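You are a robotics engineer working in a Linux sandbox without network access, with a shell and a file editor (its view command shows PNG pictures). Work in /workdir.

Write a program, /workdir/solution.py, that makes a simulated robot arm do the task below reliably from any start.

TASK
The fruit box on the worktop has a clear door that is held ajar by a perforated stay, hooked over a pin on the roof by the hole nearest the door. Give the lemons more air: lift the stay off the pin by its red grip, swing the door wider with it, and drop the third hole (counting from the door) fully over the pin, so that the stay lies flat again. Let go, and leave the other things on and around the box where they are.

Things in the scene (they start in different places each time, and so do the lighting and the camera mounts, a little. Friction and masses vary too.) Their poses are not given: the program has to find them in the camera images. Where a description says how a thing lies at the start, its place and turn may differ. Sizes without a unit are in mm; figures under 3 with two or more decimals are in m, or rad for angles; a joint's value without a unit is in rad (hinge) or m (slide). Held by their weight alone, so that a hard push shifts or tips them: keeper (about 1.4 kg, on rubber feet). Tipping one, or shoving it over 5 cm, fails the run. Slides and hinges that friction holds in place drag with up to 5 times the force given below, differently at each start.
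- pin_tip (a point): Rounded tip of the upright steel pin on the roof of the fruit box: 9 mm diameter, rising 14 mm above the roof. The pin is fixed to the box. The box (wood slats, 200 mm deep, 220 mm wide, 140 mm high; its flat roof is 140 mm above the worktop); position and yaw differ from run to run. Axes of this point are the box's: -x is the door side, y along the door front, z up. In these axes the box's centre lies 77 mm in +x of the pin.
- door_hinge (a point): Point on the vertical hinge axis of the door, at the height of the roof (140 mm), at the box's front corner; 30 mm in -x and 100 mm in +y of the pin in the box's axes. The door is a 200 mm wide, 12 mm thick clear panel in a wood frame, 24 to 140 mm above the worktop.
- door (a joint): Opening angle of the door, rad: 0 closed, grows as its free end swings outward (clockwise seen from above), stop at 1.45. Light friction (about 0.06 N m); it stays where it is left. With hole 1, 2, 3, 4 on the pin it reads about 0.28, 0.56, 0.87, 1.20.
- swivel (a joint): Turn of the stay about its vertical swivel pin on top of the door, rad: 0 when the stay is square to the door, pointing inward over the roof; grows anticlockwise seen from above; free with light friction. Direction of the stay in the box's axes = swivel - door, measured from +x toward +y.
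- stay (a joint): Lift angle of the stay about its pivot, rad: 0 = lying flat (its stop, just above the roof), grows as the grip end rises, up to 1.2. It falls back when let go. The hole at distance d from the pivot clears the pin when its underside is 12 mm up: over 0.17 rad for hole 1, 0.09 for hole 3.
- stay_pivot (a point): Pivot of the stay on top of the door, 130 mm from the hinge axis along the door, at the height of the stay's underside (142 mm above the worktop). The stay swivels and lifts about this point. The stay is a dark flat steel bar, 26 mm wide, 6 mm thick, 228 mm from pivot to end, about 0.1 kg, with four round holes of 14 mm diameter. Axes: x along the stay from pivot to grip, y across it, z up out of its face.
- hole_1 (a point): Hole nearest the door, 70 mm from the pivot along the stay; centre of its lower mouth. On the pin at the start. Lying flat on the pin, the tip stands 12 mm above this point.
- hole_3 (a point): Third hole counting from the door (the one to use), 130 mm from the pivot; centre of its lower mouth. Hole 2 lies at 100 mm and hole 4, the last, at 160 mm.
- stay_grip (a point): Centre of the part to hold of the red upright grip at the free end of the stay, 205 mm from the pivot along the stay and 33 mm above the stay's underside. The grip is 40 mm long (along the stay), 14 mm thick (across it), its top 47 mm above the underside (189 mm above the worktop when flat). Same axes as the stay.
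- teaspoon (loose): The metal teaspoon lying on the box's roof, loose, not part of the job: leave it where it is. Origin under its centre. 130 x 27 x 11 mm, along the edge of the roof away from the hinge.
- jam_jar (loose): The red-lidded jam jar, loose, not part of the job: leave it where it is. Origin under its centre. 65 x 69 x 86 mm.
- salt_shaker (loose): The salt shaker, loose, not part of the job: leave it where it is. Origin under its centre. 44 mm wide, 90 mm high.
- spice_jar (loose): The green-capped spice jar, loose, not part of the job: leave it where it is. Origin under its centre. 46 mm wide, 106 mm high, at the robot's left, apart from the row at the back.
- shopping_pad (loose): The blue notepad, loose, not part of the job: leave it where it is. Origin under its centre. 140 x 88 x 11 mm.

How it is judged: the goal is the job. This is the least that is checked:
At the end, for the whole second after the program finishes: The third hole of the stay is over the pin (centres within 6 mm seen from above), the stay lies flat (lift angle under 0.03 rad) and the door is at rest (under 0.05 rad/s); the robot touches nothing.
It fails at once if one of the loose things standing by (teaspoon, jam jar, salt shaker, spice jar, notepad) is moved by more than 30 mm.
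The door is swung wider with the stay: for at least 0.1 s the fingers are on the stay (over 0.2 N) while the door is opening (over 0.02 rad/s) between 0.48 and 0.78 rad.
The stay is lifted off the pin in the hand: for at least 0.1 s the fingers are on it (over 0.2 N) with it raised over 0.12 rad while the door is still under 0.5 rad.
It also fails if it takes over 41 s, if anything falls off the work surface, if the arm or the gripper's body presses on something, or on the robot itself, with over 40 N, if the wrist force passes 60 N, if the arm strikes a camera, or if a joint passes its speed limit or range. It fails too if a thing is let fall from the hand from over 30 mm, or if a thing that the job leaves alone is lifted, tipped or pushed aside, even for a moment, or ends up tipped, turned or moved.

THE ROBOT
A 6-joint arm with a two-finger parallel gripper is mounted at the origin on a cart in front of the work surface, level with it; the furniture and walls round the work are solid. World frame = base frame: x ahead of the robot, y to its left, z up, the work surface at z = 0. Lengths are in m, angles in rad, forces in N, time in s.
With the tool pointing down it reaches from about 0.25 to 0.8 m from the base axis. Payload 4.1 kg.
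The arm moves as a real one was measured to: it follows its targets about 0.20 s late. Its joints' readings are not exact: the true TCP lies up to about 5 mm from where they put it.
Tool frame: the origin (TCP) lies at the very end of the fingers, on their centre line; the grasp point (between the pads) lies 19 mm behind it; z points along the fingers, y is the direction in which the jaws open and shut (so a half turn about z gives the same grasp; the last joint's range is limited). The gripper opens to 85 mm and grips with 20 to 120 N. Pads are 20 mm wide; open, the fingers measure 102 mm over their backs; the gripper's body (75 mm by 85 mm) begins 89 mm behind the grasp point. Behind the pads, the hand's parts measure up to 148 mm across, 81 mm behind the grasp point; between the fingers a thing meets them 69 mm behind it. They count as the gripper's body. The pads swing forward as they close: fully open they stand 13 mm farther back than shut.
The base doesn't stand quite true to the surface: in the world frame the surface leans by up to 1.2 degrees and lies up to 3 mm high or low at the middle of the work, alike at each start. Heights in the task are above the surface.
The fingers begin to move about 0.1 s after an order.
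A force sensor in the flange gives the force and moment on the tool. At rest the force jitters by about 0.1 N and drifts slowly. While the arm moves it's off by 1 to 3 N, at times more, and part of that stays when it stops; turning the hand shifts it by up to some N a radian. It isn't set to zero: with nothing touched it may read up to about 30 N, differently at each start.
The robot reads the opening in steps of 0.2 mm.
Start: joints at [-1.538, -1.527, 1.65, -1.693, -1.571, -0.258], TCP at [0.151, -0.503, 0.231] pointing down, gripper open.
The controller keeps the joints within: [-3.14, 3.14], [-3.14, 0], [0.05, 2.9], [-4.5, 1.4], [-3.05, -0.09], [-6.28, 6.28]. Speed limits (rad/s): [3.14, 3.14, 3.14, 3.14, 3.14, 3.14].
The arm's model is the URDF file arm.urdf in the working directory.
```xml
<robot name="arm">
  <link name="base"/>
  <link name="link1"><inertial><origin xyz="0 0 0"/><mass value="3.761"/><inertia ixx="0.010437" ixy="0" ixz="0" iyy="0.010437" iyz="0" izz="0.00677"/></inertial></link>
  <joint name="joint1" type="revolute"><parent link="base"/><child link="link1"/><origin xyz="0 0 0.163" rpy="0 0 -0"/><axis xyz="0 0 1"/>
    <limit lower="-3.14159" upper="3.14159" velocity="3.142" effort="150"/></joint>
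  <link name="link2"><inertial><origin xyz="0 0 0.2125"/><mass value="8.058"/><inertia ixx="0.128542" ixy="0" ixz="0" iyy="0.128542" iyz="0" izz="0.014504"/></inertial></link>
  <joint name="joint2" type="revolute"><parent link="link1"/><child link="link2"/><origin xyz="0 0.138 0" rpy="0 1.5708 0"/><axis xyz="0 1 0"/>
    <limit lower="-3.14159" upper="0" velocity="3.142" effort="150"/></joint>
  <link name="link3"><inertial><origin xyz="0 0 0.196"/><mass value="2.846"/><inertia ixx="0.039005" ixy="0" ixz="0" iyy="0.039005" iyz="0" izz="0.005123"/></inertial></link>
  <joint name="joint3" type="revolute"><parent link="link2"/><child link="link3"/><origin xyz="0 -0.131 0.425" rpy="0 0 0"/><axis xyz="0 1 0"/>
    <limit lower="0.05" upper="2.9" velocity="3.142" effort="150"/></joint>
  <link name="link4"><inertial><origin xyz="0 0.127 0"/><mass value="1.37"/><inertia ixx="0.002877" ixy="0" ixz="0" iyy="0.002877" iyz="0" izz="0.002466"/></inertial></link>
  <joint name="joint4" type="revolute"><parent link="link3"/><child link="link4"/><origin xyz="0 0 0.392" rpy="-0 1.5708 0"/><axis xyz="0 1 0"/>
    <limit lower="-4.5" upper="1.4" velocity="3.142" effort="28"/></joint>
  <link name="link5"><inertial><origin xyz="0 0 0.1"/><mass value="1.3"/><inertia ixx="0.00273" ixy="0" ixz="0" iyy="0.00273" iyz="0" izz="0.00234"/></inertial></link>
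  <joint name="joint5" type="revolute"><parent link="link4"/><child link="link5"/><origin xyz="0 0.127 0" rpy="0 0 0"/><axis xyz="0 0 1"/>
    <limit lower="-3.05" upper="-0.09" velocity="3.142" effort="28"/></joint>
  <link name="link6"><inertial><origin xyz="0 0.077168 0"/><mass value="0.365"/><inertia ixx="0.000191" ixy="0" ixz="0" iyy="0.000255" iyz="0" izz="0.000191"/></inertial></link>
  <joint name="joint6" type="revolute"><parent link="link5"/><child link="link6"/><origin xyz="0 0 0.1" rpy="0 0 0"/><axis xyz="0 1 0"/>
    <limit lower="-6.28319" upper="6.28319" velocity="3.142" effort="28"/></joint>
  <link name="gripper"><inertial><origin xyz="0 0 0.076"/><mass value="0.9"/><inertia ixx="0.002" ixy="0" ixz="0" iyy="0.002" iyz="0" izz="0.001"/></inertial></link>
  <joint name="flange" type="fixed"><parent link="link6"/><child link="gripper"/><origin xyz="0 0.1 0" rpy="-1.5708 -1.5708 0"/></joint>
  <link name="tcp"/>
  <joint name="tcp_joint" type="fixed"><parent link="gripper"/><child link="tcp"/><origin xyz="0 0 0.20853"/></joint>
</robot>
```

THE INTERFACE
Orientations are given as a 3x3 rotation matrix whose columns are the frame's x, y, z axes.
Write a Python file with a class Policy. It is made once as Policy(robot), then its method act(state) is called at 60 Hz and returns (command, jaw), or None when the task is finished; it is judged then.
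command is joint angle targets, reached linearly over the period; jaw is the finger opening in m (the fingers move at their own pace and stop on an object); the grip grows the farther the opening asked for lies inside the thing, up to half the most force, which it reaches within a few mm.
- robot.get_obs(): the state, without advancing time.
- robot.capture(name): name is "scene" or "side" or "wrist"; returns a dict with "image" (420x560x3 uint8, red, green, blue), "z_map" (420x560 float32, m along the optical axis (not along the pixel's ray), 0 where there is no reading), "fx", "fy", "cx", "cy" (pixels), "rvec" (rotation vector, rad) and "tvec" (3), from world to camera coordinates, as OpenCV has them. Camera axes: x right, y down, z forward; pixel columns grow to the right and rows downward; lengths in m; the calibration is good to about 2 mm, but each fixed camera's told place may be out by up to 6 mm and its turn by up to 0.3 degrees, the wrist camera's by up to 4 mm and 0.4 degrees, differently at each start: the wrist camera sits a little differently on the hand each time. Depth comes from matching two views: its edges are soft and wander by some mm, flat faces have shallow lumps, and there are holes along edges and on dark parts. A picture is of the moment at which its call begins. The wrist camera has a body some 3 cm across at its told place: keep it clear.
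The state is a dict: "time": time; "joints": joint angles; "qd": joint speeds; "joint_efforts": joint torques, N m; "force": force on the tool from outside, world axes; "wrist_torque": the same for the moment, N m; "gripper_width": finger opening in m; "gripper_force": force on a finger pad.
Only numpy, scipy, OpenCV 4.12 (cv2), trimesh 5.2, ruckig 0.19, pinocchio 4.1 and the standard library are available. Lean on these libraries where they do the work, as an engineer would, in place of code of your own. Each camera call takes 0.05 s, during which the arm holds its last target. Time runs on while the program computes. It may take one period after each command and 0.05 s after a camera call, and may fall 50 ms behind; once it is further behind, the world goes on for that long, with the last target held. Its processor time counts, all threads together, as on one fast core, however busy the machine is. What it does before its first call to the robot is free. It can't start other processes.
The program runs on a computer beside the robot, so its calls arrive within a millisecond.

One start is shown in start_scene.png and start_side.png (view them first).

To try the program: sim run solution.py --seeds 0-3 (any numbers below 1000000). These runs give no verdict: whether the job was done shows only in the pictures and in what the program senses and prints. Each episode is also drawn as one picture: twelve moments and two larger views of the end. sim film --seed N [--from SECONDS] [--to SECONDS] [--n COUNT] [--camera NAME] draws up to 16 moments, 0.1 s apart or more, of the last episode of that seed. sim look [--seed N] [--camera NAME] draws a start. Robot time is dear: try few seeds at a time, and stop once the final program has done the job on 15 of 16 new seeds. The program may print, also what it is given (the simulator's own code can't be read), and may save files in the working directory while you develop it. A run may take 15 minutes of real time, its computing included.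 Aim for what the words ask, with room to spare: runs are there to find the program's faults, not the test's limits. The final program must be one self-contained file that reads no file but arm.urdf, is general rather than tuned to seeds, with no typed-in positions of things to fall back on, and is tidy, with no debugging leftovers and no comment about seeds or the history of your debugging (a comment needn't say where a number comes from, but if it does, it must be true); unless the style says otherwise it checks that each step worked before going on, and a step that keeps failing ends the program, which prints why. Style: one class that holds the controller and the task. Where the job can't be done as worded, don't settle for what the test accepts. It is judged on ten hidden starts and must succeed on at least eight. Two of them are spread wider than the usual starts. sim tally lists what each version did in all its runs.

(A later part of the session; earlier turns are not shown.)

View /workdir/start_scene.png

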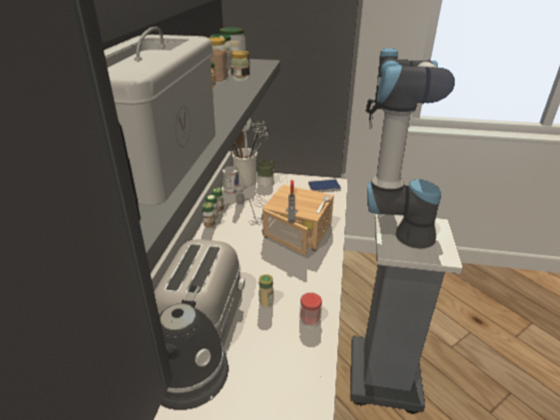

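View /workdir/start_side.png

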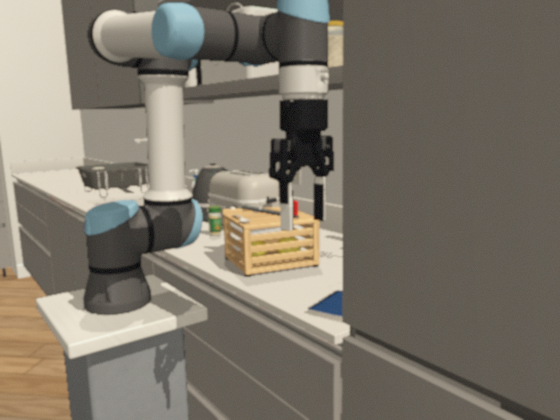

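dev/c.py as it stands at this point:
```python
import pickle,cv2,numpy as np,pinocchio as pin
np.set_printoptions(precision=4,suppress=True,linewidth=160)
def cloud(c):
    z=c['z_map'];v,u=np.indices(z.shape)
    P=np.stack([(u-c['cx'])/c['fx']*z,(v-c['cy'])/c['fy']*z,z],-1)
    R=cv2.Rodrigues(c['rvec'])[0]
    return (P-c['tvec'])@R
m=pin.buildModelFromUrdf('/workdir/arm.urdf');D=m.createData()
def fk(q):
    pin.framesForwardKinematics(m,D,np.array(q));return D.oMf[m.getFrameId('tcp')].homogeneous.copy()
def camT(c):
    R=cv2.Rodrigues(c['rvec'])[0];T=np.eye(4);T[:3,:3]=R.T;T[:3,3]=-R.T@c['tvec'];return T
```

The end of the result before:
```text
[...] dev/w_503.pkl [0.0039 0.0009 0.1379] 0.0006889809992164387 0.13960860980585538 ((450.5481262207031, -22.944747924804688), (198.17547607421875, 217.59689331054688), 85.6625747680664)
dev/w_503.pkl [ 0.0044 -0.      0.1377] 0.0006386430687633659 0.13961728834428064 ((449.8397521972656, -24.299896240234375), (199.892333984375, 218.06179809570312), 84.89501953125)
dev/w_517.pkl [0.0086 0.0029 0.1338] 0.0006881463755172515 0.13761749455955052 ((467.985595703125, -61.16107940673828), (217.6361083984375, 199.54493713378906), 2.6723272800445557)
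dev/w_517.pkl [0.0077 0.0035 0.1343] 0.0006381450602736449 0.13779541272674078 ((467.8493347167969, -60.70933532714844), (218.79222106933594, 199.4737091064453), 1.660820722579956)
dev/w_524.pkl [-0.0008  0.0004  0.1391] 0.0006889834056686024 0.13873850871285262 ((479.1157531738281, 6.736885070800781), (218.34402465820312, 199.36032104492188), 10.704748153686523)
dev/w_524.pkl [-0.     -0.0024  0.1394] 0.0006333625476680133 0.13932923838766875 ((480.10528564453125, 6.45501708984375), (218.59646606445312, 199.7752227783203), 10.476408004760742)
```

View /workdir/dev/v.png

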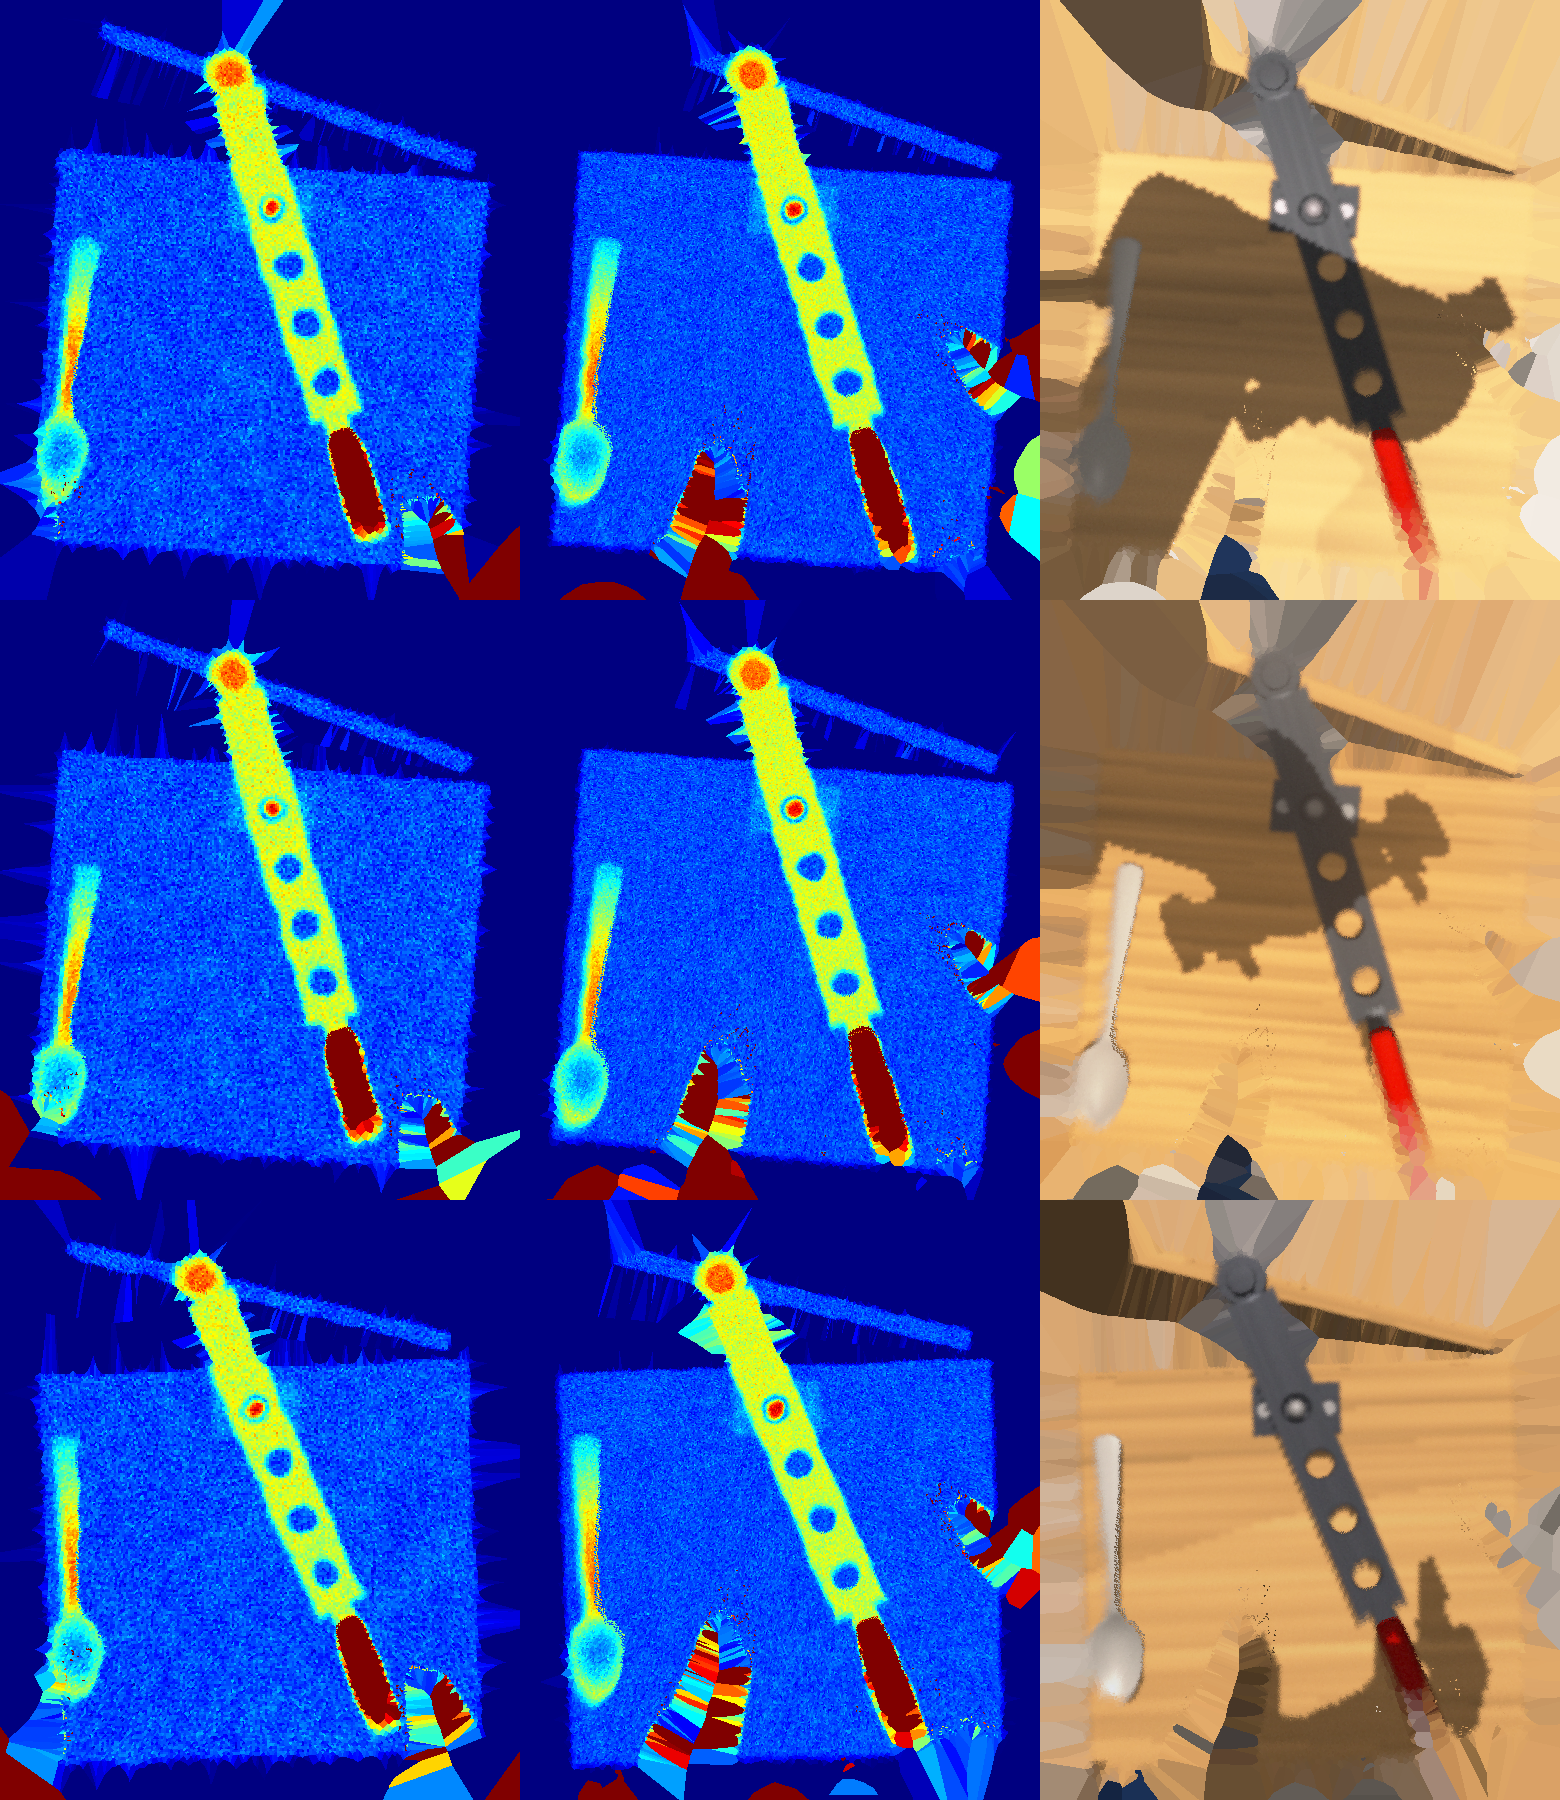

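```bash
cd /workdir; cat > dev/v6.py <<'E'
from c import *
import glob
rows=[]
for f in sorted(glob.glob('dev/w_*.pkl')):
  L=pickle.load(open(f,'rb'))
  for c in L:
    T=fk(c['st']['joints']);P=(cloud(c)[c['z_map']>0]-T[:3,3])@T[:3,:3]*1000
    o=[]
    for s in(1,-1):
        k=(P[:,2]>-45)&(P[:,2]<-22)&(abs(P[:,0])<5)&(abs(P[:,1]*s-42.7)<8)
        y=np.median(P[k,1])
        k2=(P[:,2]>-45)&(P[:,2]<-22)&(abs(P[:,0]-10)<10)&(abs((P[:,1]-y)*s-4.5)<2)
        o+=[k.sum(),y,k2.sum(),np.median(P[k2,0])]
    print(f,np.array(o),(o[1]+o[5])/2)
  im=np.zeros((400,1400,3),'u1')
  Q=P[(P[:,2]>-50)&(P[:,2]<0)&(abs(P[:,0])<39)&(abs(P[:,1])<69)]
  im[(200-Q[:,0]*5).astype(int),(350+Q[:,1]*5).astype(int)]=255
  im[(350+Q[:,2]*5).astype(int),(1050+Q[:,1]*5).astype(int)]=255
  im[200,:700,2]=255;im[:,350,2]=255;im[350,700:,2]=255
  rows.append(im)
cv2.imwrite('dev/v.png',np.vstack(rows))
E
python3 dev/v6.py; python3 -c "
import ruckig;print([x for x in dir(ruckig) if x[0]!='_'])"
```

View /workdir/dev/v.png

```text
dev/w_466.pkl [147.      43.5779  97.      10.7803 273.     -41.9749  91.      10.3809] 0.8015320724323836
dev/w_466.pkl [160.      43.4767  97.      10.7625 195.     -41.9873  90.      10.4192] 0.7446912281864435
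dev/w_503.pkl [151.      40.2376 113.       8.8165 283.     -44.5143  91.       8.9469] -2.138310986829911
dev/w_503.pkl [166.      40.4399 122.       8.9076 244.     -44.5673  96.       9.0175] -2.0637201289458638
dev/w_517.pkl [147.      44.1446 109.       7.4834 194.     -41.4138  85.       7.5292] 1.3653897623394045
dev/w_517.pkl [ 99.      44.0151 109.       7.5583 242.     -41.4859  94.       7.6756] 1.2646187230384278
dev/w_524.pkl [ 83.      44.4038 117.       8.5967 239.     -40.8348  99.       8.1643] 1.784534136853761
dev/w_524.pkl [156.      44.3632 109.       8.5816 279.     -40.9723  89.       8.2295] 1.6954511830545869
Traceback (most recent call last):
  File "<string>", line 2, in <module>
    import ruckig;print([x for x in dir(ruckig) if x[0]!='_'])
    ^^^^^^^^^^^^^
ImportError: libstdc++.so.6: cannot open shared object file: No such file or directory
```

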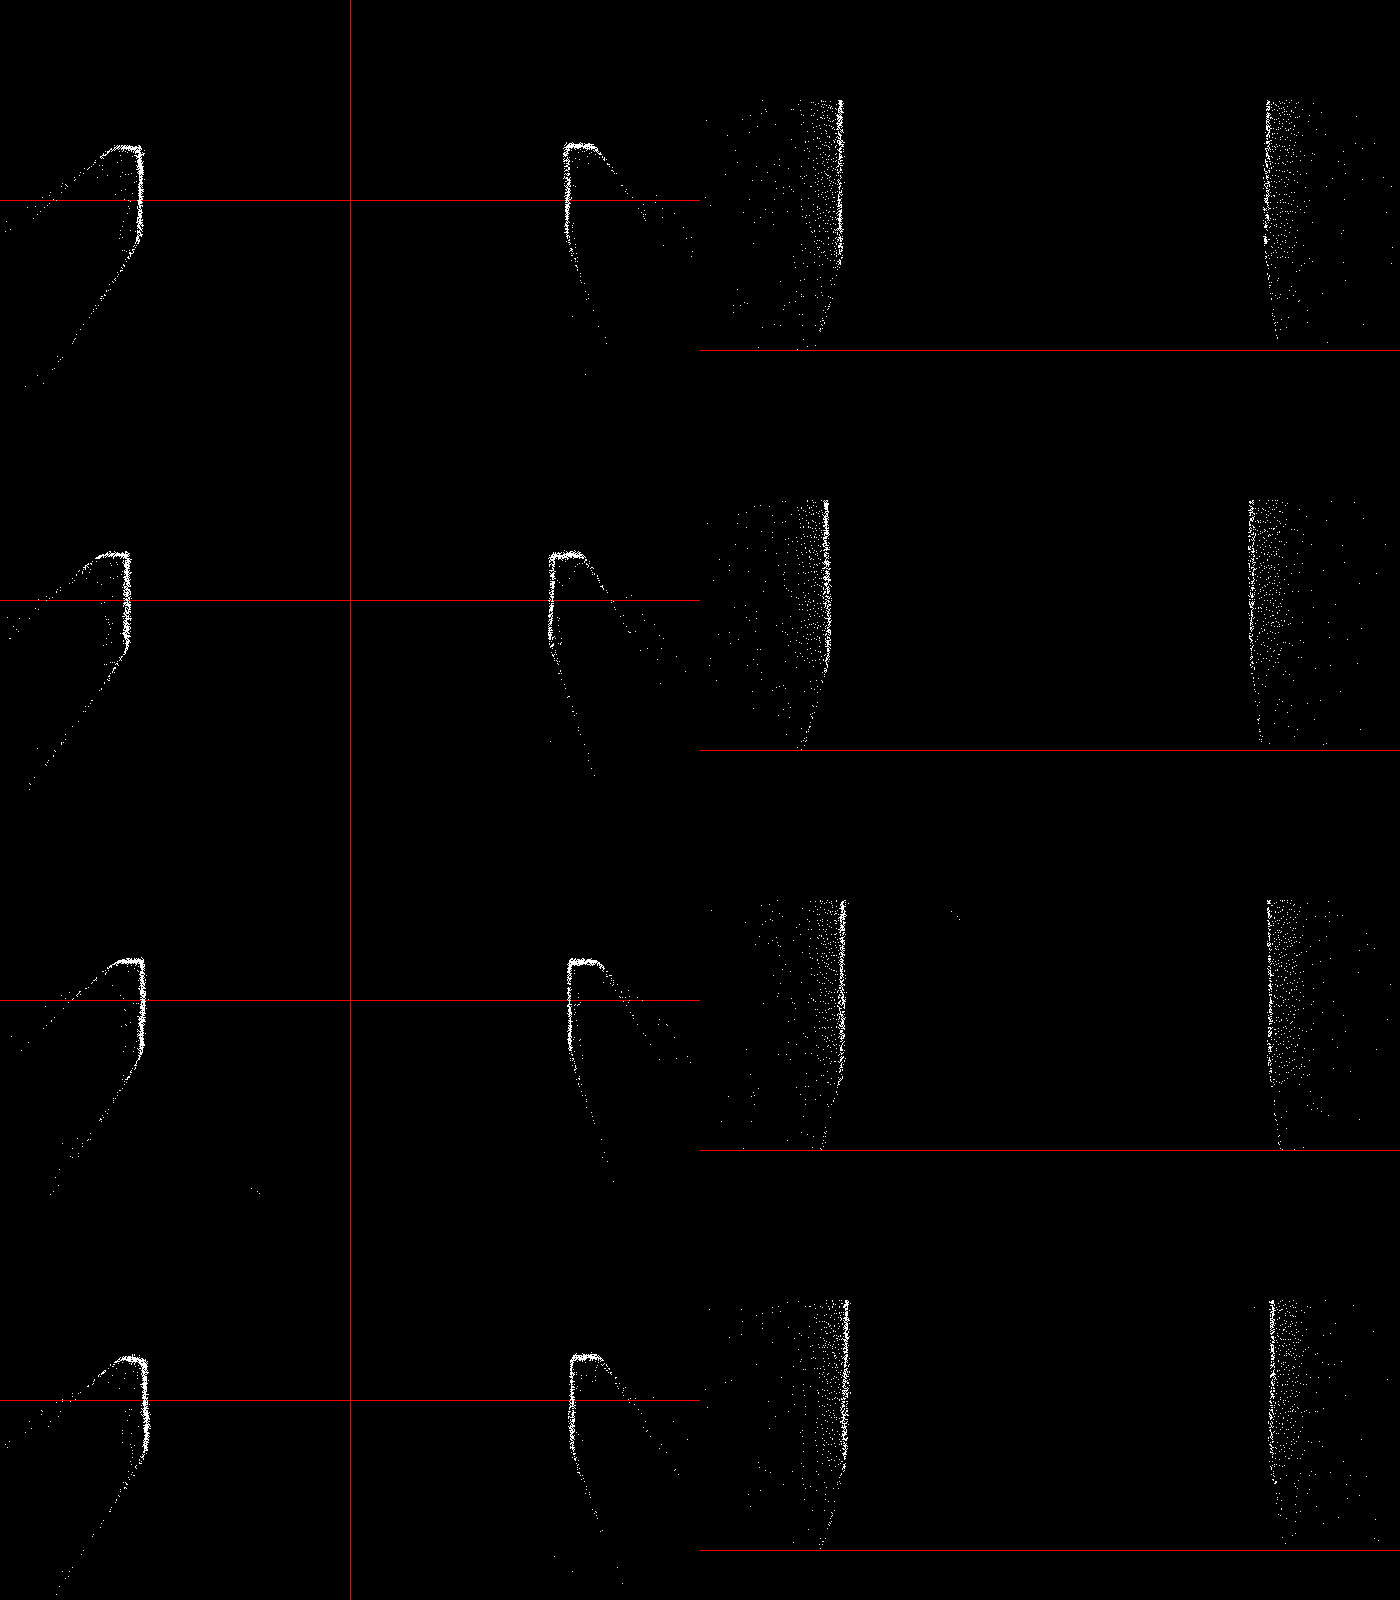

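```bash
cd /workdir; mv p0.py p1.py dev/; cat > solution.py <<'E'
"""Move the fruit box's door stay from its first hole to its third.

The scene camera finds the box roughly. The known shapes of roof, pin and stay are then
fitted to the wrist camera's depth. The hand holds the red grip with its camera toward the
door, and moves as one body with the stay along the path that the hinges allow.

The box frame has its origin at the foot of the pin, z square to the roof. A "stay" is the
array (pivot x, pivot y, heading, lift) in that frame. Units are m, rad, N and s.
"""
import cv2
import numpy as np
import pinocchio as pin
import ruckig
from scipy import ndimage
from scipy.interpolate import CubicSpline
from scipy.optimize import brentq, least_squares


class Policy:
    # Box and door
    ROOF_HEIGHT = 0.140
    ROOF_CENTRE = np.array([0.077, 0.0])
    ROOF_HALF_SIZE = np.array([0.100, 0.110])
    PIN_HEIGHT = 0.014
    HINGE = np.array([-0.030, 0.100])
    HINGE_TO_PIVOT = 0.130
    DOOR_STOP = 1.45

    # Stay
    PIVOT_HEIGHT = 0.002
    STAY_HALF_WIDTH = 0.013
    STAY_THICKNESS = 0.006
    HOLES = np.array([0.070, 0.100, 0.130, 0.160])
    START_HOLE, GOAL_HOLE = HOLES[0], HOLES[2]
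    HOLE_RADIUS = 0.007
    GRIP = np.array([0.205, 0.0, 0.033])
    GRIP_THICKNESS = 0.014

    # Hand
    GRASP_DEPTH = 0.019
    PAD_HALF_WIDTH = 0.010
    JAW_WIDE, JAW_CLEAR, JAW_HOLD = 0.085, 0.050, 0.010
    HAND_LEAN = 0.10            # toward the door, which keeps the wrist off the shelf

    # Motion
    FAST, SLOW, CREEP = 1.3, 0.35, 0.12     # speed of the fastest joint
    PIN_CLEARANCE = 0.006       # between the pin's tip and the carried stay
    TIME_LIMIT = 41.0
    ATTEMPT_TIME = 17.0

    def __init__(self, robot):
        self.robot = robot
        self.model = pin.buildModelFromUrdf("arm.urdf")
        self.data = self.model.createData()
        self.tcp = self.model.getFrameId("tcp")
        self.state = robot.get_obs()
        self.target = np.array(self.state["joints"])
        self.jaw = self.JAW_WIDE
        self.camera_error = np.zeros(3)     # of the wrist camera's told place, tool axes
        self.box = None                     # pose of the box frame
        self.stay = None
        self.hold = None                    # pose of the hand on the stay while it is held
        self.task = self._run()

    def act(self, state):
        self.state = state
        try:
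            next(self.task)
        except StopIteration:
            return None
        except RuntimeError as reason:
            print(f"Giving up: {reason}")
            return None
        return self.target, self.jaw

    # ---- Task: each step is a generator that yields once per control period ----

    def _run(self):
        yield from self._retry(self._calibrate_camera)
        yield from self._retry(self._spot_box)
        yield from self._go_to_box()
        yield from self._retry(self._survey)
        while True:
            try:
                yield from self._grasp()
                yield from self._unhook()
                yield from self._swing_door()
                yield from self._hook()
                yield from self._let_go()
                yield from self._retry(self._check_result)
                return
            except RuntimeError as reason:
                print(f"Attempt failed: {reason}")
            if self.hold is not None:
                yield from self._lower()
                yield from self._let_go()
            if self.state["time"] + self.ATTEMPT_TIME > self.TIME_LIMIT:
                raise RuntimeError("no time is left for another attempt")

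    def _retry(self, look, tries=3):
        """Run a camera step, with new pictures if it fails."""
        for _ in range(tries - 1):
            try:
                return look()
            except RuntimeError:
                yield from self._wait(0.1)
        return look()

    def _go_to_box(self):
        """Draw the hand in toward the base, clear of the cabinet, and swing it over the box."""
        view = self.box * self._pose([0.045, 0.0, 0.170], pitch=np.pi + self.HAND_LEAN)
        start = self._hand(self.target)
        bearings = [np.arctan2(p.translation[1], p.translation[0]) for p in (start, view)]
        yaws = [self._yaw(start), self._yaw(view) % (2 * np.pi)]
        poses = []
        for share in (0.1, 0.35, 0.6):
            bearing, yaw = (np.interp(share, [0, 1], ends) for ends in (bearings, yaws))
            place = [0.37 * np.cos(bearing), 0.37 * np.sin(bearing), view.translation[2]]
            poses.append(self._pose(place, yaw + np.pi, np.pi))
        yield from self._travel(poses + [view], self.FAST)

    def _grasp(self):
        """Take a close look from in front of the grip, then close the fingers on it."""
        self.jaw = self.JAW_CLEAR
        yield from self._travel([self._hand_at_grip([-0.030, 0.0, 0.050])], self.FAST)
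        yield from self._retry(self._survey)
        yield from self._travel([self._hand_at_grip([-0.012, 0.0, 0.012]),
                                 self._hand_at_grip([0.0, 0.0, 0.0])], self.SLOW)
        self.jaw = self.JAW_HOLD
        gripped = yield from self._wait(1.5, until=self._holding)
        if not gripped:
            self.jaw = self.JAW_CLEAR
            yield from self._wait(0.6)
            raise RuntimeError("the fingers did not close on the grip")
        yield from self._wait(0.2)
        self.hold = self._stay_pose(self.stay).actInv(self._hand(self.target))
        yield from self._retry(self._track_stay)

    def _unhook(self):
        lift = self._carry_lift(np.hypot(*self.stay[:2]))
        if not (yield from self._carry_to([*self.stay[:3], lift], self.SLOW)):
            raise RuntimeError("the stay jammed while being lifted")
        yield from self._retry(self._track_stay)
        if self.stay[3] < 0.8 * lift:
            raise RuntimeError("the stay did not rise clear of the pin")

    def _swing_door(self):
        """Push the door open with the stay, whose centre line keeps above the pin."""
        distances = np.linspace(np.hypot(*self.stay[:2]), self.GOAL_HOLE, 9)[1:]
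        stays = [self._stay_over_pin(d, self._carry_lift(d)) for d in distances]
        if not (yield from self._carry(stays, self.SLOW)):
            raise RuntimeError("the door would not swing")

    def _hook(self):
        """Centre the goal hole over the pin by sight and lay the stay down."""
        above = self._stay_over_pin(self.GOAL_HOLE, self._carry_lift(self.GOAL_HOLE))
        for _ in range(4):
            yield from self._retry(self._track_stay)
            if self._miss() < 0.001:
                break
            yield from self._carry_to(above, self.SLOW)
        else:
            raise RuntimeError("the third hole could not be centred over the pin")
        yield from self._lower()
        yield from self._retry(self._track_stay)
        if self.stay[3] > 0.04:
            raise RuntimeError("the stay did not go down over the pin")

    def _lower(self):
        """Lower the stay until it is flat or meets something."""
        yield from self._carry_to([*self._held_stay()[:3], 0.0], self.CREEP, max_force=8.0)

    def _let_go(self):
        self.stay, self.hold = self._held_stay(), None
        self.jaw = self.JAW_CLEAR
        opened = yield from self._wait(
            1.5, until=lambda: self.state["gripper_width"] > self.JAW_CLEAR - 0.005)
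        if not opened:
            raise RuntimeError("the fingers did not open")
        yield from self._travel([self._hand_at_grip([-0.015, 0.0, 0.060])], self.SLOW)

    def _check_result(self):
        self._survey()
        found = f"hole 3 is {self._miss() * 1000:.1f} mm off the pin, lift {self.stay[3]:.3f} rad"
        if self._miss() > 0.004 or self.stay[3] > 0.02:
            raise RuntimeError(found)
        print(f"Done: {found}")

    def _holding(self):
        return (abs(self.state["gripper_width"] - self.GRIP_THICKNESS) < 0.003
                and self.state["gripper_force"] > 5.0)

    # ---- Geometry of the door and stay ----

    @staticmethod
    def _pose(place, yaw=0.0, pitch=0.0):
        return pin.SE3(pin.rpy.rpyToMatrix(0.0, pitch, yaw), np.array(place, float))

    @staticmethod
    def _yaw(pose):
        return np.arctan2(pose.rotation[1, 0], pose.rotation[0, 0])

    @staticmethod
    def _seen_from(pose, points):
        return (points - pose.translation) @ pose.rotation

    def _stay_pose(self, stay):
        x, y, heading, lift = stay
        return self.box * self._pose([x, y, self.PIVOT_HEIGHT], heading, -lift)

    def _stay_over_pin(self, distance, lift=0.0):
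        """The stay that points at the pin with its pivot this far from it."""
        def pivot(door):
            return self.HINGE - self.HINGE_TO_PIVOT * np.array([np.sin(door), np.cos(door)])

        x, y = pivot(brentq(lambda door: np.hypot(*pivot(door)) - distance, 0, self.DOOR_STOP))
        return np.array([x, y, np.arctan2(-y, -x), lift])

    def _carry_lift(self, distance):
        rise = self.PIN_HEIGHT + self.PIN_CLEARANCE - self.PIVOT_HEIGHT
        return np.arctan2(rise, distance)

    def _hand_at_grip(self, offset):
        """Hand pose with the grasp point this far from the grip, in the stay's axes."""
        grasp = self._pose(self.GRIP + offset, pitch=np.pi - self.HAND_LEAN)
        return self._stay_pose(self.stay) * grasp * self._pose([0.0, 0.0, self.GRASP_DEPTH])

    def _held_stay(self):
        """Where the hand puts the stay, if it has not slipped."""
        pose = self.box.actInv(self._hand(self.target) * self.hold.inverse())
        return np.array([*pose.translation[:2], self._yaw(pose), np.arcsin(pose.rotation[2, 0])])

    def _miss(self):
        """Distance from the pin to where the goal hole lies with the stay laid flat."""
        x, y, heading, _ = self.stay
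        return np.hypot(x + self.GOAL_HOLE * np.cos(heading), y + self.GOAL_HOLE * np.sin(heading))

    # ---- Perception ----

    def _capture(self, name):
        """Return the image, each pixel's world point (NaN without depth) and the camera's place."""
        shot = self.robot.capture(name)
        depth = np.where(shot["z_map"] > 0, shot["z_map"], np.nan)
        row, column = np.indices(depth.shape)
        points = np.dstack([(column - shot["cx"]) / shot["fx"] * depth,
                            (row - shot["cy"]) / shot["fy"] * depth, depth])
        rotation = cv2.Rodrigues(np.asarray(shot["rvec"]))[0]
        eye = -rotation.T @ shot["tvec"]
        if name == "wrist":
            eye = eye - self._hand(self.state["joints"]).rotation @ self.camera_error
        return shot["image"], points @ rotation + eye, eye

    @staticmethod
    def _need(mask, count, what):
        if np.count_nonzero(mask) < count:
            raise RuntimeError(f"cannot see {what}")
        return mask

    @staticmethod
    def _largest_blob(mask):
        labels, count = ndimage.label(mask, np.ones((3, 3)))
        return labels == 1 + np.argmax(np.bincount(labels.ravel())[1:]) if count else mask

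    @staticmethod
    def _solid(mask, gap, strip):
        """Fill gaps and remove strips narrower than the given numbers of pixels."""
        mask = mask.astype(np.uint8)
        for operation, size in ((cv2.MORPH_CLOSE, gap), (cv2.MORPH_OPEN, strip)):
            disc = cv2.getStructuringElement(cv2.MORPH_ELLIPSE, (size, size))
            mask = cv2.morphologyEx(mask, operation, disc)
        return mask > 0

    def _calibrate_camera(self):
        """Find the wrist camera's offset across the tool from where it sees the open pads."""
        _, points, _ = self._capture("wrist")
        points = self._seen_from(self._hand(self.state["joints"]), points)
        x, y, _ = points[(points[..., 2] > -0.045) & (points[..., 2] < -0.022)].T
        faces = []
        for side in (1, -1):
            inner = (abs(x) < 0.005) & (abs(side * y - self.JAW_WIDE / 2) < 0.008)
            inner_y = np.median(y[self._need(inner, 20, "the finger pads")])
            front = ((abs(x - self.PAD_HALF_WIDTH) < 0.010)
                     & (abs(side * (y - inner_y) - 0.004) < 0.002))
            front_x = np.median(x[self._need(front, 20, "the finger pads")])
            faces.append([front_x - self.PAD_HALF_WIDTH, inner_y, 0.0])
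        self.camera_error = np.mean(faces, axis=0)

    def _spot_box(self):
        """Place the box roughly: the rectangle at roof height that lies under the red grip."""
        image, points, _ = self._capture("scene")
        height = points[..., 2] - self.ROOF_HEIGHT
        red, green, blue = np.moveaxis(image.astype(int), -1, 0)
        is_grip = (red > 2 * np.maximum(green, blue) + 10) & (height > 0) & (height < 0.065)
        is_grip = self._need(self._largest_blob(is_grip), 4, "the red grip")
        grip = np.median(points[is_grip], axis=0)[:2]

        reach, cell = 0.25, 0.002
        near = (np.linalg.norm(points[..., :2] - grip, axis=-1) < reach) & (abs(height) < 0.03)
        level = np.median(height[self._need(near, 300, "the box")])
        cells = (points[near & (abs(height - level) < 0.008)][:, :2] - grip + reach) / cell
        plan = np.zeros((round(2 * reach / cell) + 1,) * 2, bool)
        plan[tuple(np.rint(cells).astype(int).T)] = True
        roof = self._need(self._largest_blob(self._solid(plan, 9, 21)), 3000, "the box's roof")
        centre, _, angle = cv2.minAreaRect(np.argwhere(roof).astype(np.float32))
        centre = np.array(centre) * cell + grip - reach

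        self.stay = self._stay_over_pin(self.START_HOLE)
        grip_on_box = self._pose([*self.stay[:2], 0.0], self.stay[2]).act(self.GRIP)
        boxes = [self._pose([*centre, self.ROOF_HEIGHT + level], np.radians(angle + turn))
                 * self._pose([*-self.ROOF_CENTRE, 0.0]) for turn in (0, 90, 180, 270)]
        self.box = min(boxes, key=lambda box: np.linalg.norm(box.act(grip_on_box)[:2] - grip))

    def _survey(self):
        """Measure box and stay in one wrist picture, starting from their last known poses."""
        _, points, eye = self._capture("wrist")
        self._fit_roof(points)
        self._fit_stay(points, eye)

    def _track_stay(self):
        """Measure the held stay and how it now sits in the hand."""
        if not self._holding():
            raise RuntimeError("the grip slipped out of the fingers")
        self.stay = self._held_stay()
        self._survey()
        self.hold = self._stay_pose(self.stay).actInv(self._hand(self.target))

    def _outside_roof(self, points):
        """Signed distance of box-frame points from the roof's outline."""
        return np.max(abs(points[..., :2] - self.ROOF_CENTRE) - self.ROOF_HALF_SIZE, axis=-1)

    def _fit_roof(self, points):
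        """Move the box frame onto the roof's plane, then onto its outline."""
        sample = self._seen_from(self.box, points[::4, ::4])
        on_roof = (self._outside_roof(sample) < -0.005) & (abs(sample[..., 2]) < 0.025)
        sample = sample[self._need(on_roof, 300, "the box's roof")]
        terms = np.column_stack([sample[:, :2], np.ones(len(sample))])
        plane = np.array([0.0, 0.0, np.median(sample[:, 2])])
        for band in (0.004, 0.002, 0.0015):
            inside = abs(terms @ plane - sample[:, 2]) < band
            plane = np.linalg.lstsq(terms[inside], sample[inside, 2])[0]
        box = self.box * pin.SE3(pin.rpy.rpyToMatrix(plane[1], -plane[0], 0.0),
                                 np.array([0.0, 0.0, plane[2]]))

        local = self._seen_from(box, points)
        level = (abs(local[..., 2]) < 0.004) & (self._outside_roof(local) < 0.05)
        roof = self._solid(level, 5, 25)
        hidden = ndimage.maximum_filter(local[..., 2] > 0.004, 11)
        rim = level & roof & ~ndimage.minimum_filter(roof, 3) & ~hidden
        rim = local[self._need(rim, 150, "the roof's edges")]

        def gaps(shift):
            return self._outside_roof(self._seen_from(self._pose([*shift[:2], 0], shift[2]), rim))

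        shift = np.zeros(3)
        for scale in (0.005, 0.001):
            shift = least_squares(lambda s: gaps(s) / scale, shift, loss="cauchy").x
        self._need(abs(gaps(shift)) < 0.003, 0.6 * len(rim), "the roof's outline")
        self.box = box * self._pose([*shift[:2], 0.0], shift[2])

    def _fit_stay(self, points, eye):
        """Fit the lift to the bar's top face, and pivot and heading to its edges and holes."""
        stay = np.array(self.stay)
        x, y, _ = np.moveaxis(self._seen_from(self._stay_pose(stay), points), -1, 0)
        points = points[(x > -0.1) & (x < self.GRIP[0]) & (abs(y) < 0.06)]
        for band, blur in ((0.020, 0.002), (0.003, 0.0007)):
            x, y, z = self._seen_from(self._stay_pose(stay), points).T
            top = ((x > 0.04) & (x < 0.17) & (abs(y) < self.STAY_HALF_WIDTH - 0.002)
                   & (abs(z - self.STAY_THICKNESS) < band))
            self._need(top, 300, "the stay")
            stay[3] += np.percentile((z[top] - self.STAY_THICKNESS) / x[top], 60)

            pose = self._stay_pose(stay)
            z, eye_z = self._seen_from(pose, points)[:, 2], pose.actInv(eye)[2]
            on_face = eye + (points - eye) * ((eye_z - self.STAY_THICKNESS) / (eye_z - z))[:, None]
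            x, y, _ = self._seen_from(pose, on_face).T
            window = (x > 0.02) & (x < 0.172) & (abs(y) < 0.024) & (z < self.STAY_THICKNESS + 0.003)
            window &= np.hypot(*self._seen_from(self.box, points)[:, :2].T) > 0.006
            on_face, is_metal = on_face[window], z[window] > self.STAY_THICKNESS / 2

            def mismatch(flat):
                x, y, _ = self._seen_from(self._stay_pose([*flat, stay[3]]), on_face).T
                to_hole = np.hypot(abs(x - self.HOLES[:, None]).min(axis=0), y) - self.HOLE_RADIUS
                inside = np.minimum(self.STAY_HALF_WIDTH - abs(y), to_hole)
                return 0.5 + 0.5 * np.tanh(inside / blur) - is_metal

            fit = least_squares(mismatch, stay[:3], x_scale=[1, 1, 10], ftol=1e-4)
            stay[:3] = fit.x
        self._need(abs(fit.fun) < 0.5, 0.85 * len(fit.fun), "the stay's outline")
        self.stay = stay

    # ---- Arm control ----

    def _hand(self, joints):
        pin.framesForwardKinematics(self.model, self.data, np.asarray(joints))
        return self.data.oMf[self.tcp].copy()

    def _solve_joints(self, pose, joints):
        for _ in range(100):
            error = pin.log6(self._hand(joints).actInv(pose)).vector
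            if np.linalg.norm(error) < 1e-6:
                return joints
            jacobian = pin.computeFrameJacobian(self.model, self.data, joints, self.tcp)
            step = np.linalg.lstsq(jacobian, error)[0]
            joints = np.clip(joints + step * min(1.0, 0.2 / abs(step).max()),
                             self.model.lowerPositionLimit + 0.02,
                             self.model.upperPositionLimit - 0.02)
        raise RuntimeError("a hand pose is out of reach")

    def _wait(self, duration, until=lambda: False):
        """Hold the targets; return whether the condition came true in time."""
        yield
        end = self.state["time"] + duration
        while self.state["time"] < end and not until():
            yield
        return until()

    def _move(self, poses, speed, max_force):
        """Pass through the hand poses and settle; stop and return False on too much force."""
        knots = [self.target]
        for pose in poses:
            knots.append(self._solve_joints(pose, knots[-1]))
        lengths = np.cumsum([0.0, *(abs(np.diff(knots, axis=0)).max(axis=1) + 1e-6)])
        path = CubicSpline(lengths, knots, bc_type="natural")
        request, timing = ruckig.InputParameter(1), ruckig.Trajectory(1)
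        request.target_position = [lengths[-1]]
        request.max_velocity, request.max_acceleration, request.max_jerk = [speed], [2.0], [10.0]
        ruckig.Ruckig(1).calculate(request, timing)

        rest_force = np.array(self.state["force"])

        def blocked():
            return np.linalg.norm(self.state["force"] - rest_force) > max_force

        def settled():
            return abs(self.state["joints"] - self.target).max() < 4e-4

        for time in np.linspace(0, timing.duration, int(timing.duration * 60) + 2):
            if blocked():
                break
            self.target = path(timing.at_time(time)[0][0])
            yield
        else:
            yield from self._wait(0.6, until=lambda: settled() or blocked())
        if blocked():
            self.target = np.array(self.state["joints"])
            yield from self._wait(0.4)
            return False
        return True

    def _travel(self, poses, speed):
        if not (yield from self._move(poses, speed, max_force=20.0)):
            raise RuntimeError("the hand met something on its way")

    def _carry(self, stays, speed, max_force=15.0):
        return self._move([self._stay_pose(stay) * self.hold for stay in stays], speed, max_force)

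    def _carry_to(self, stay, speed, max_force=15.0):
        return self._carry(np.linspace(self._held_stay(), stay, 5)[1:], speed, max_force)
E
sed -i 's/\[0.045, 0.0, 0.170\], pitch=np.pi + self.HAND_LEAN/[0.055, 0.0, 0.170], pitch=np.pi/' solution.py
cat > dev/wrap.py <<'E'

import pickle, time as _t
np.set_printoptions(precision=2,suppress=True,linewidth=200)
_P=Policy
class _R:
    def __init__(s,r,L): s.r=r;s.L=L
    def get_obs(s): return s.r.get_obs()
    def capture(s,n):
        c=s.r.capture(n);c['name']=n;s.L.append(c);return c
class Policy(_P):
    def __init__(s,r):
        s.L=[];s.F=[];super().__init__(_R(r,s.L));s.id='%05d'%(abs(s.state['force'][0])*1e6%1e5)
    def act(s,st):
        o=super().act(st);s.F.append(np.r_[st['time'],st['force'],st['wrist_torque'],st['gripper_width'],st['gripper_force'],st['joints'],s.target])
        if o is None:
            print('log',s.id);pickle.dump((s.L,np.array(s.F)),open('/workdir/dev/log_%s.pkl'%s.id,'wb'))
        return o
    def _spot_box(s):
        super()._spot_box();print('spot',s.box.translation*1e3,'%.3f'%s._yaw(s.box),'cam',s.camera_error*1e3)
    def _survey(s,*a,**k):
        t=_t.process_time();pre=dict(box0=s.box.homogeneous,stay0=np.array(s.stay),st=s.state,ce=s.camera_error)
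        try: super()._survey(*a,**k)
        except RuntimeError as e: print('   SURVEY FAIL',e);raise
        finally: s.L[-1].update(pre,box=s.box.homogeneous,stay=np.array(s.stay))
        print('t%.1f box'%s.state['time'],s.box.translation*1e3,'%.3f'%s._yaw(s.box),'stay',s.stay*1e3,'rad %.1f miss %.1f cpu %.2f'%(np.hypot(*(s.stay[:2]-s.HINGE))*1e3,s._miss()*1e3,_t.process_time()-t))
    def _move(s,*a,**k):
        i=max(len(s.F)-1,0);r=yield from super()._move(*a,**k);F=np.array(s.F[i:]);d=F[:,1:4]-F[0,1:4]
        print('      move %.1f-%.1f'%(F[0,0],F[-1,0]),r,'peak %.1f'%np.linalg.norm(d,axis=1).max(),'end',d[-1],'w %.1f gf %.0f'%(F[-1,7]*1e3,F[-1,8]));return r
E
cat solution.py dev/wrap.py > dev_run.py; sim run dev_run.py --seeds 0-1
```

```text
seed 0: ran (4.52 s)
  peaks (forces smoothed over 0.04 s; joint_speed as a share of its limit): {'wrist_N': 1.77, 'joint_speed': 0.42}
  printed:
    spot [453.02 102.11 140.85] -1.326 cam [-1.62  1.6   0.  ]
          move 0.0-2.8 True peak 10.1 end [-1.96 -9.5  -0.23] w 85.0 gf 0
       SURVEY FAIL cannot see the roof's outline
       SURVEY FAIL cannot see the roof's outline
       SURVEY FAIL cannot see the roof's outline
    Giving up: cannot see the roof's outline
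    log 26860
seed 1: ran (15.88 s, 0.05 s of it while the program computed)
  peaks (forces smoothed over 0.04 s; joint_speed as a share of its limit): {'wrist_N': 4.79, 'joint_speed': 0.41}
  printed:
    spot [421.44  56.86 135.22] -1.571 cam [-1.18 -1.97  0.  ]
          move 0.0-2.7 True peak 8.6 end [-3.3   5.26 -0.2 ] w 85.0 gf 0
       SURVEY FAIL cannot see the roof's outline
    t2.9 box [455.4   52.01 139.3 ] -1.658 stay [-67.97 -22.77 372.12  -1.58] rad 128.5 miss 58.5 cpu 0.08
          move 2.9-4.5 True peak 2.9 end [-0.93  0.37  0.12] w 50.0 gf 0
    t4.5 box [455.6   52.5  139.62] -1.657 stay [-66.28 -23.14 374.67  -1.1 ] rad 128.4 miss 59.9 cpu 0.08
          move 4.5-5.7 True peak 1.7 end [0.06 0.03 0.15] w 50.0 gf 0
    t6.3 box [456.35  56.21 139.91] -1.659 stay [-62.4  -23.48 374.6   -2.39] rad 127.7 miss 63.3 cpu 0.11
          move 6.3-8.1 True peak 3.9 end [ 0.03  1.42 -3.4 ] w 11.3 gf 57
    t8.1 box [455.65  56.55 139.22] -1.661 stay [-61.72 -23.24 379.75 262.24] rad 127.3 miss 64.1 cpu 0.09
          move 8.1-10.8 True peak 7.3 end [ 1.94 -4.89  1.76] w 11.3 gf 57
    t10.8 box [456.24  54.82 139.31] -1.653 stay [-129.34   16.77 -132.33  135.03] rad 129.6 miss 0.6 cpu 0.08
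          move 10.8-12.8 True peak 1.3 end [-0.13  0.13  1.12] w 11.3 gf 57
    t12.8 box [456.36  54.25 139.54] -1.653 stay [-129.93   16.74 -133.43    0.58] rad 130.1 miss 1.2 cpu 0.10
          move 13.2-14.5 True peak 2.9 end [-0.08 -0.06 -1.45] w 50.0 gf 0
    t14.5 box [456.46  52.66 139.26] -1.658 stay [-129.83   16.48 -132.6    -1.17] rad 130.2 miss 1.2 cpu 0.07
    Done: hole 3 is 1.2 mm off the pin, lift -0.001 rad
    log 47142
seed 0 drawn, picture: /workdir/pics/film_10_0.png
seed 1 drawn, picture: /workdir/pics/film_10_1.png
2 run
```

```bash
cd /workdir; cat > dev/v7.py <<'E'
from c import *
import sys
sys.path.insert(0,'.')
from solution import Policy
L,F=pickle.load(open('dev/log_%s.pkl'%sys.argv[1],'rb'))
ims=[]
for c in [c for c in L if 'box' in c][-6:]:
    B=pin.SE3(c['box']);P=Policy._seen_from(B,cloud(c))
    h=cv2.applyColorMap(np.clip((P[...,2]+.005)/.035*255,0,255).astype('u1'),cv2.COLORMAP_JET);h[c['z_map']==0]=0
    im=c['image'][...,::-1].copy();K=np.array([[c['fx'],0,c['cx']],[0,c['fy'],c['cy']],[0,0,1]])
    def pr(T,X): return (cv2.projectPoints(np.array([T.act(np.array(x)) for x in X]),c['rvec'],c['tvec'],K,None)[0]*16).astype('i4')
    B.translation+=fk(c['st']['joints'])[:3,:3]@c['ce']
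    s=c['stay'];S=B*Policy._pose([*s[:2],.002],s[2],-s[3])
    cv2.polylines(im,[pr(B,[[-.023,-.11,0],[.177,-.11,0],[.177,.11,0],[-.023,.11,0]])],1,(0,255,0),1,16,4)
    a=np.linspace(0,6.28,20)
    cv2.polylines(im,[pr(B,[[.001*np.cos(t),.001*np.sin(t),.012] for t in a])],1,(0,0,255),1,16,4)
    for d in Policy.HOLES: cv2.polylines(im,[pr(S,[[d+.007*np.cos(t),.007*np.sin(t),.006] for t in a])],1,(255,255,0),1,16,4)
    ims.append(np.vstack([im[:360],h[:360]]))
while len(ims)<6: ims.append(ims[0]*0)
cv2.imwrite('dev/v.png',np.vstack([np.hstack(ims[:3]),np.hstack(ims[3:])]))
E
python3 dev/v7.py 47142
cat > dev/v8.py <<'E'
from c import *
ims=[]
for i in range(4):
    c=pickle.load(open(f'dev/s{i}.pkl','rb'))['scene'];P=cloud(c)[c['z_map']>0]
    k=(abs(P[:,0]-.45)<.2)&(abs(P[:,1])<.2)&(abs(P[:,2]-.14)<.03);P=P[k]
    im=np.zeros((402,402,3),'u1')
    col=cv2.applyColorMap(((P[:,2]-.11)/.06*255).astype('u1')[None],cv2.COLORMAP_JET)[0]
    for p,cc in zip(P,col): cv2.circle(im,(int((p[0]-.25)*1e3),int((.2-p[1])*1e3)),1,cc.tolist(),-1)
    ims.append(im)
cv2.imwrite('dev/v2.png',np.hstack(ims))
E
python3 dev/v8.py
```

View /workdir/dev/v.png

View /workdir/dev/v2.png

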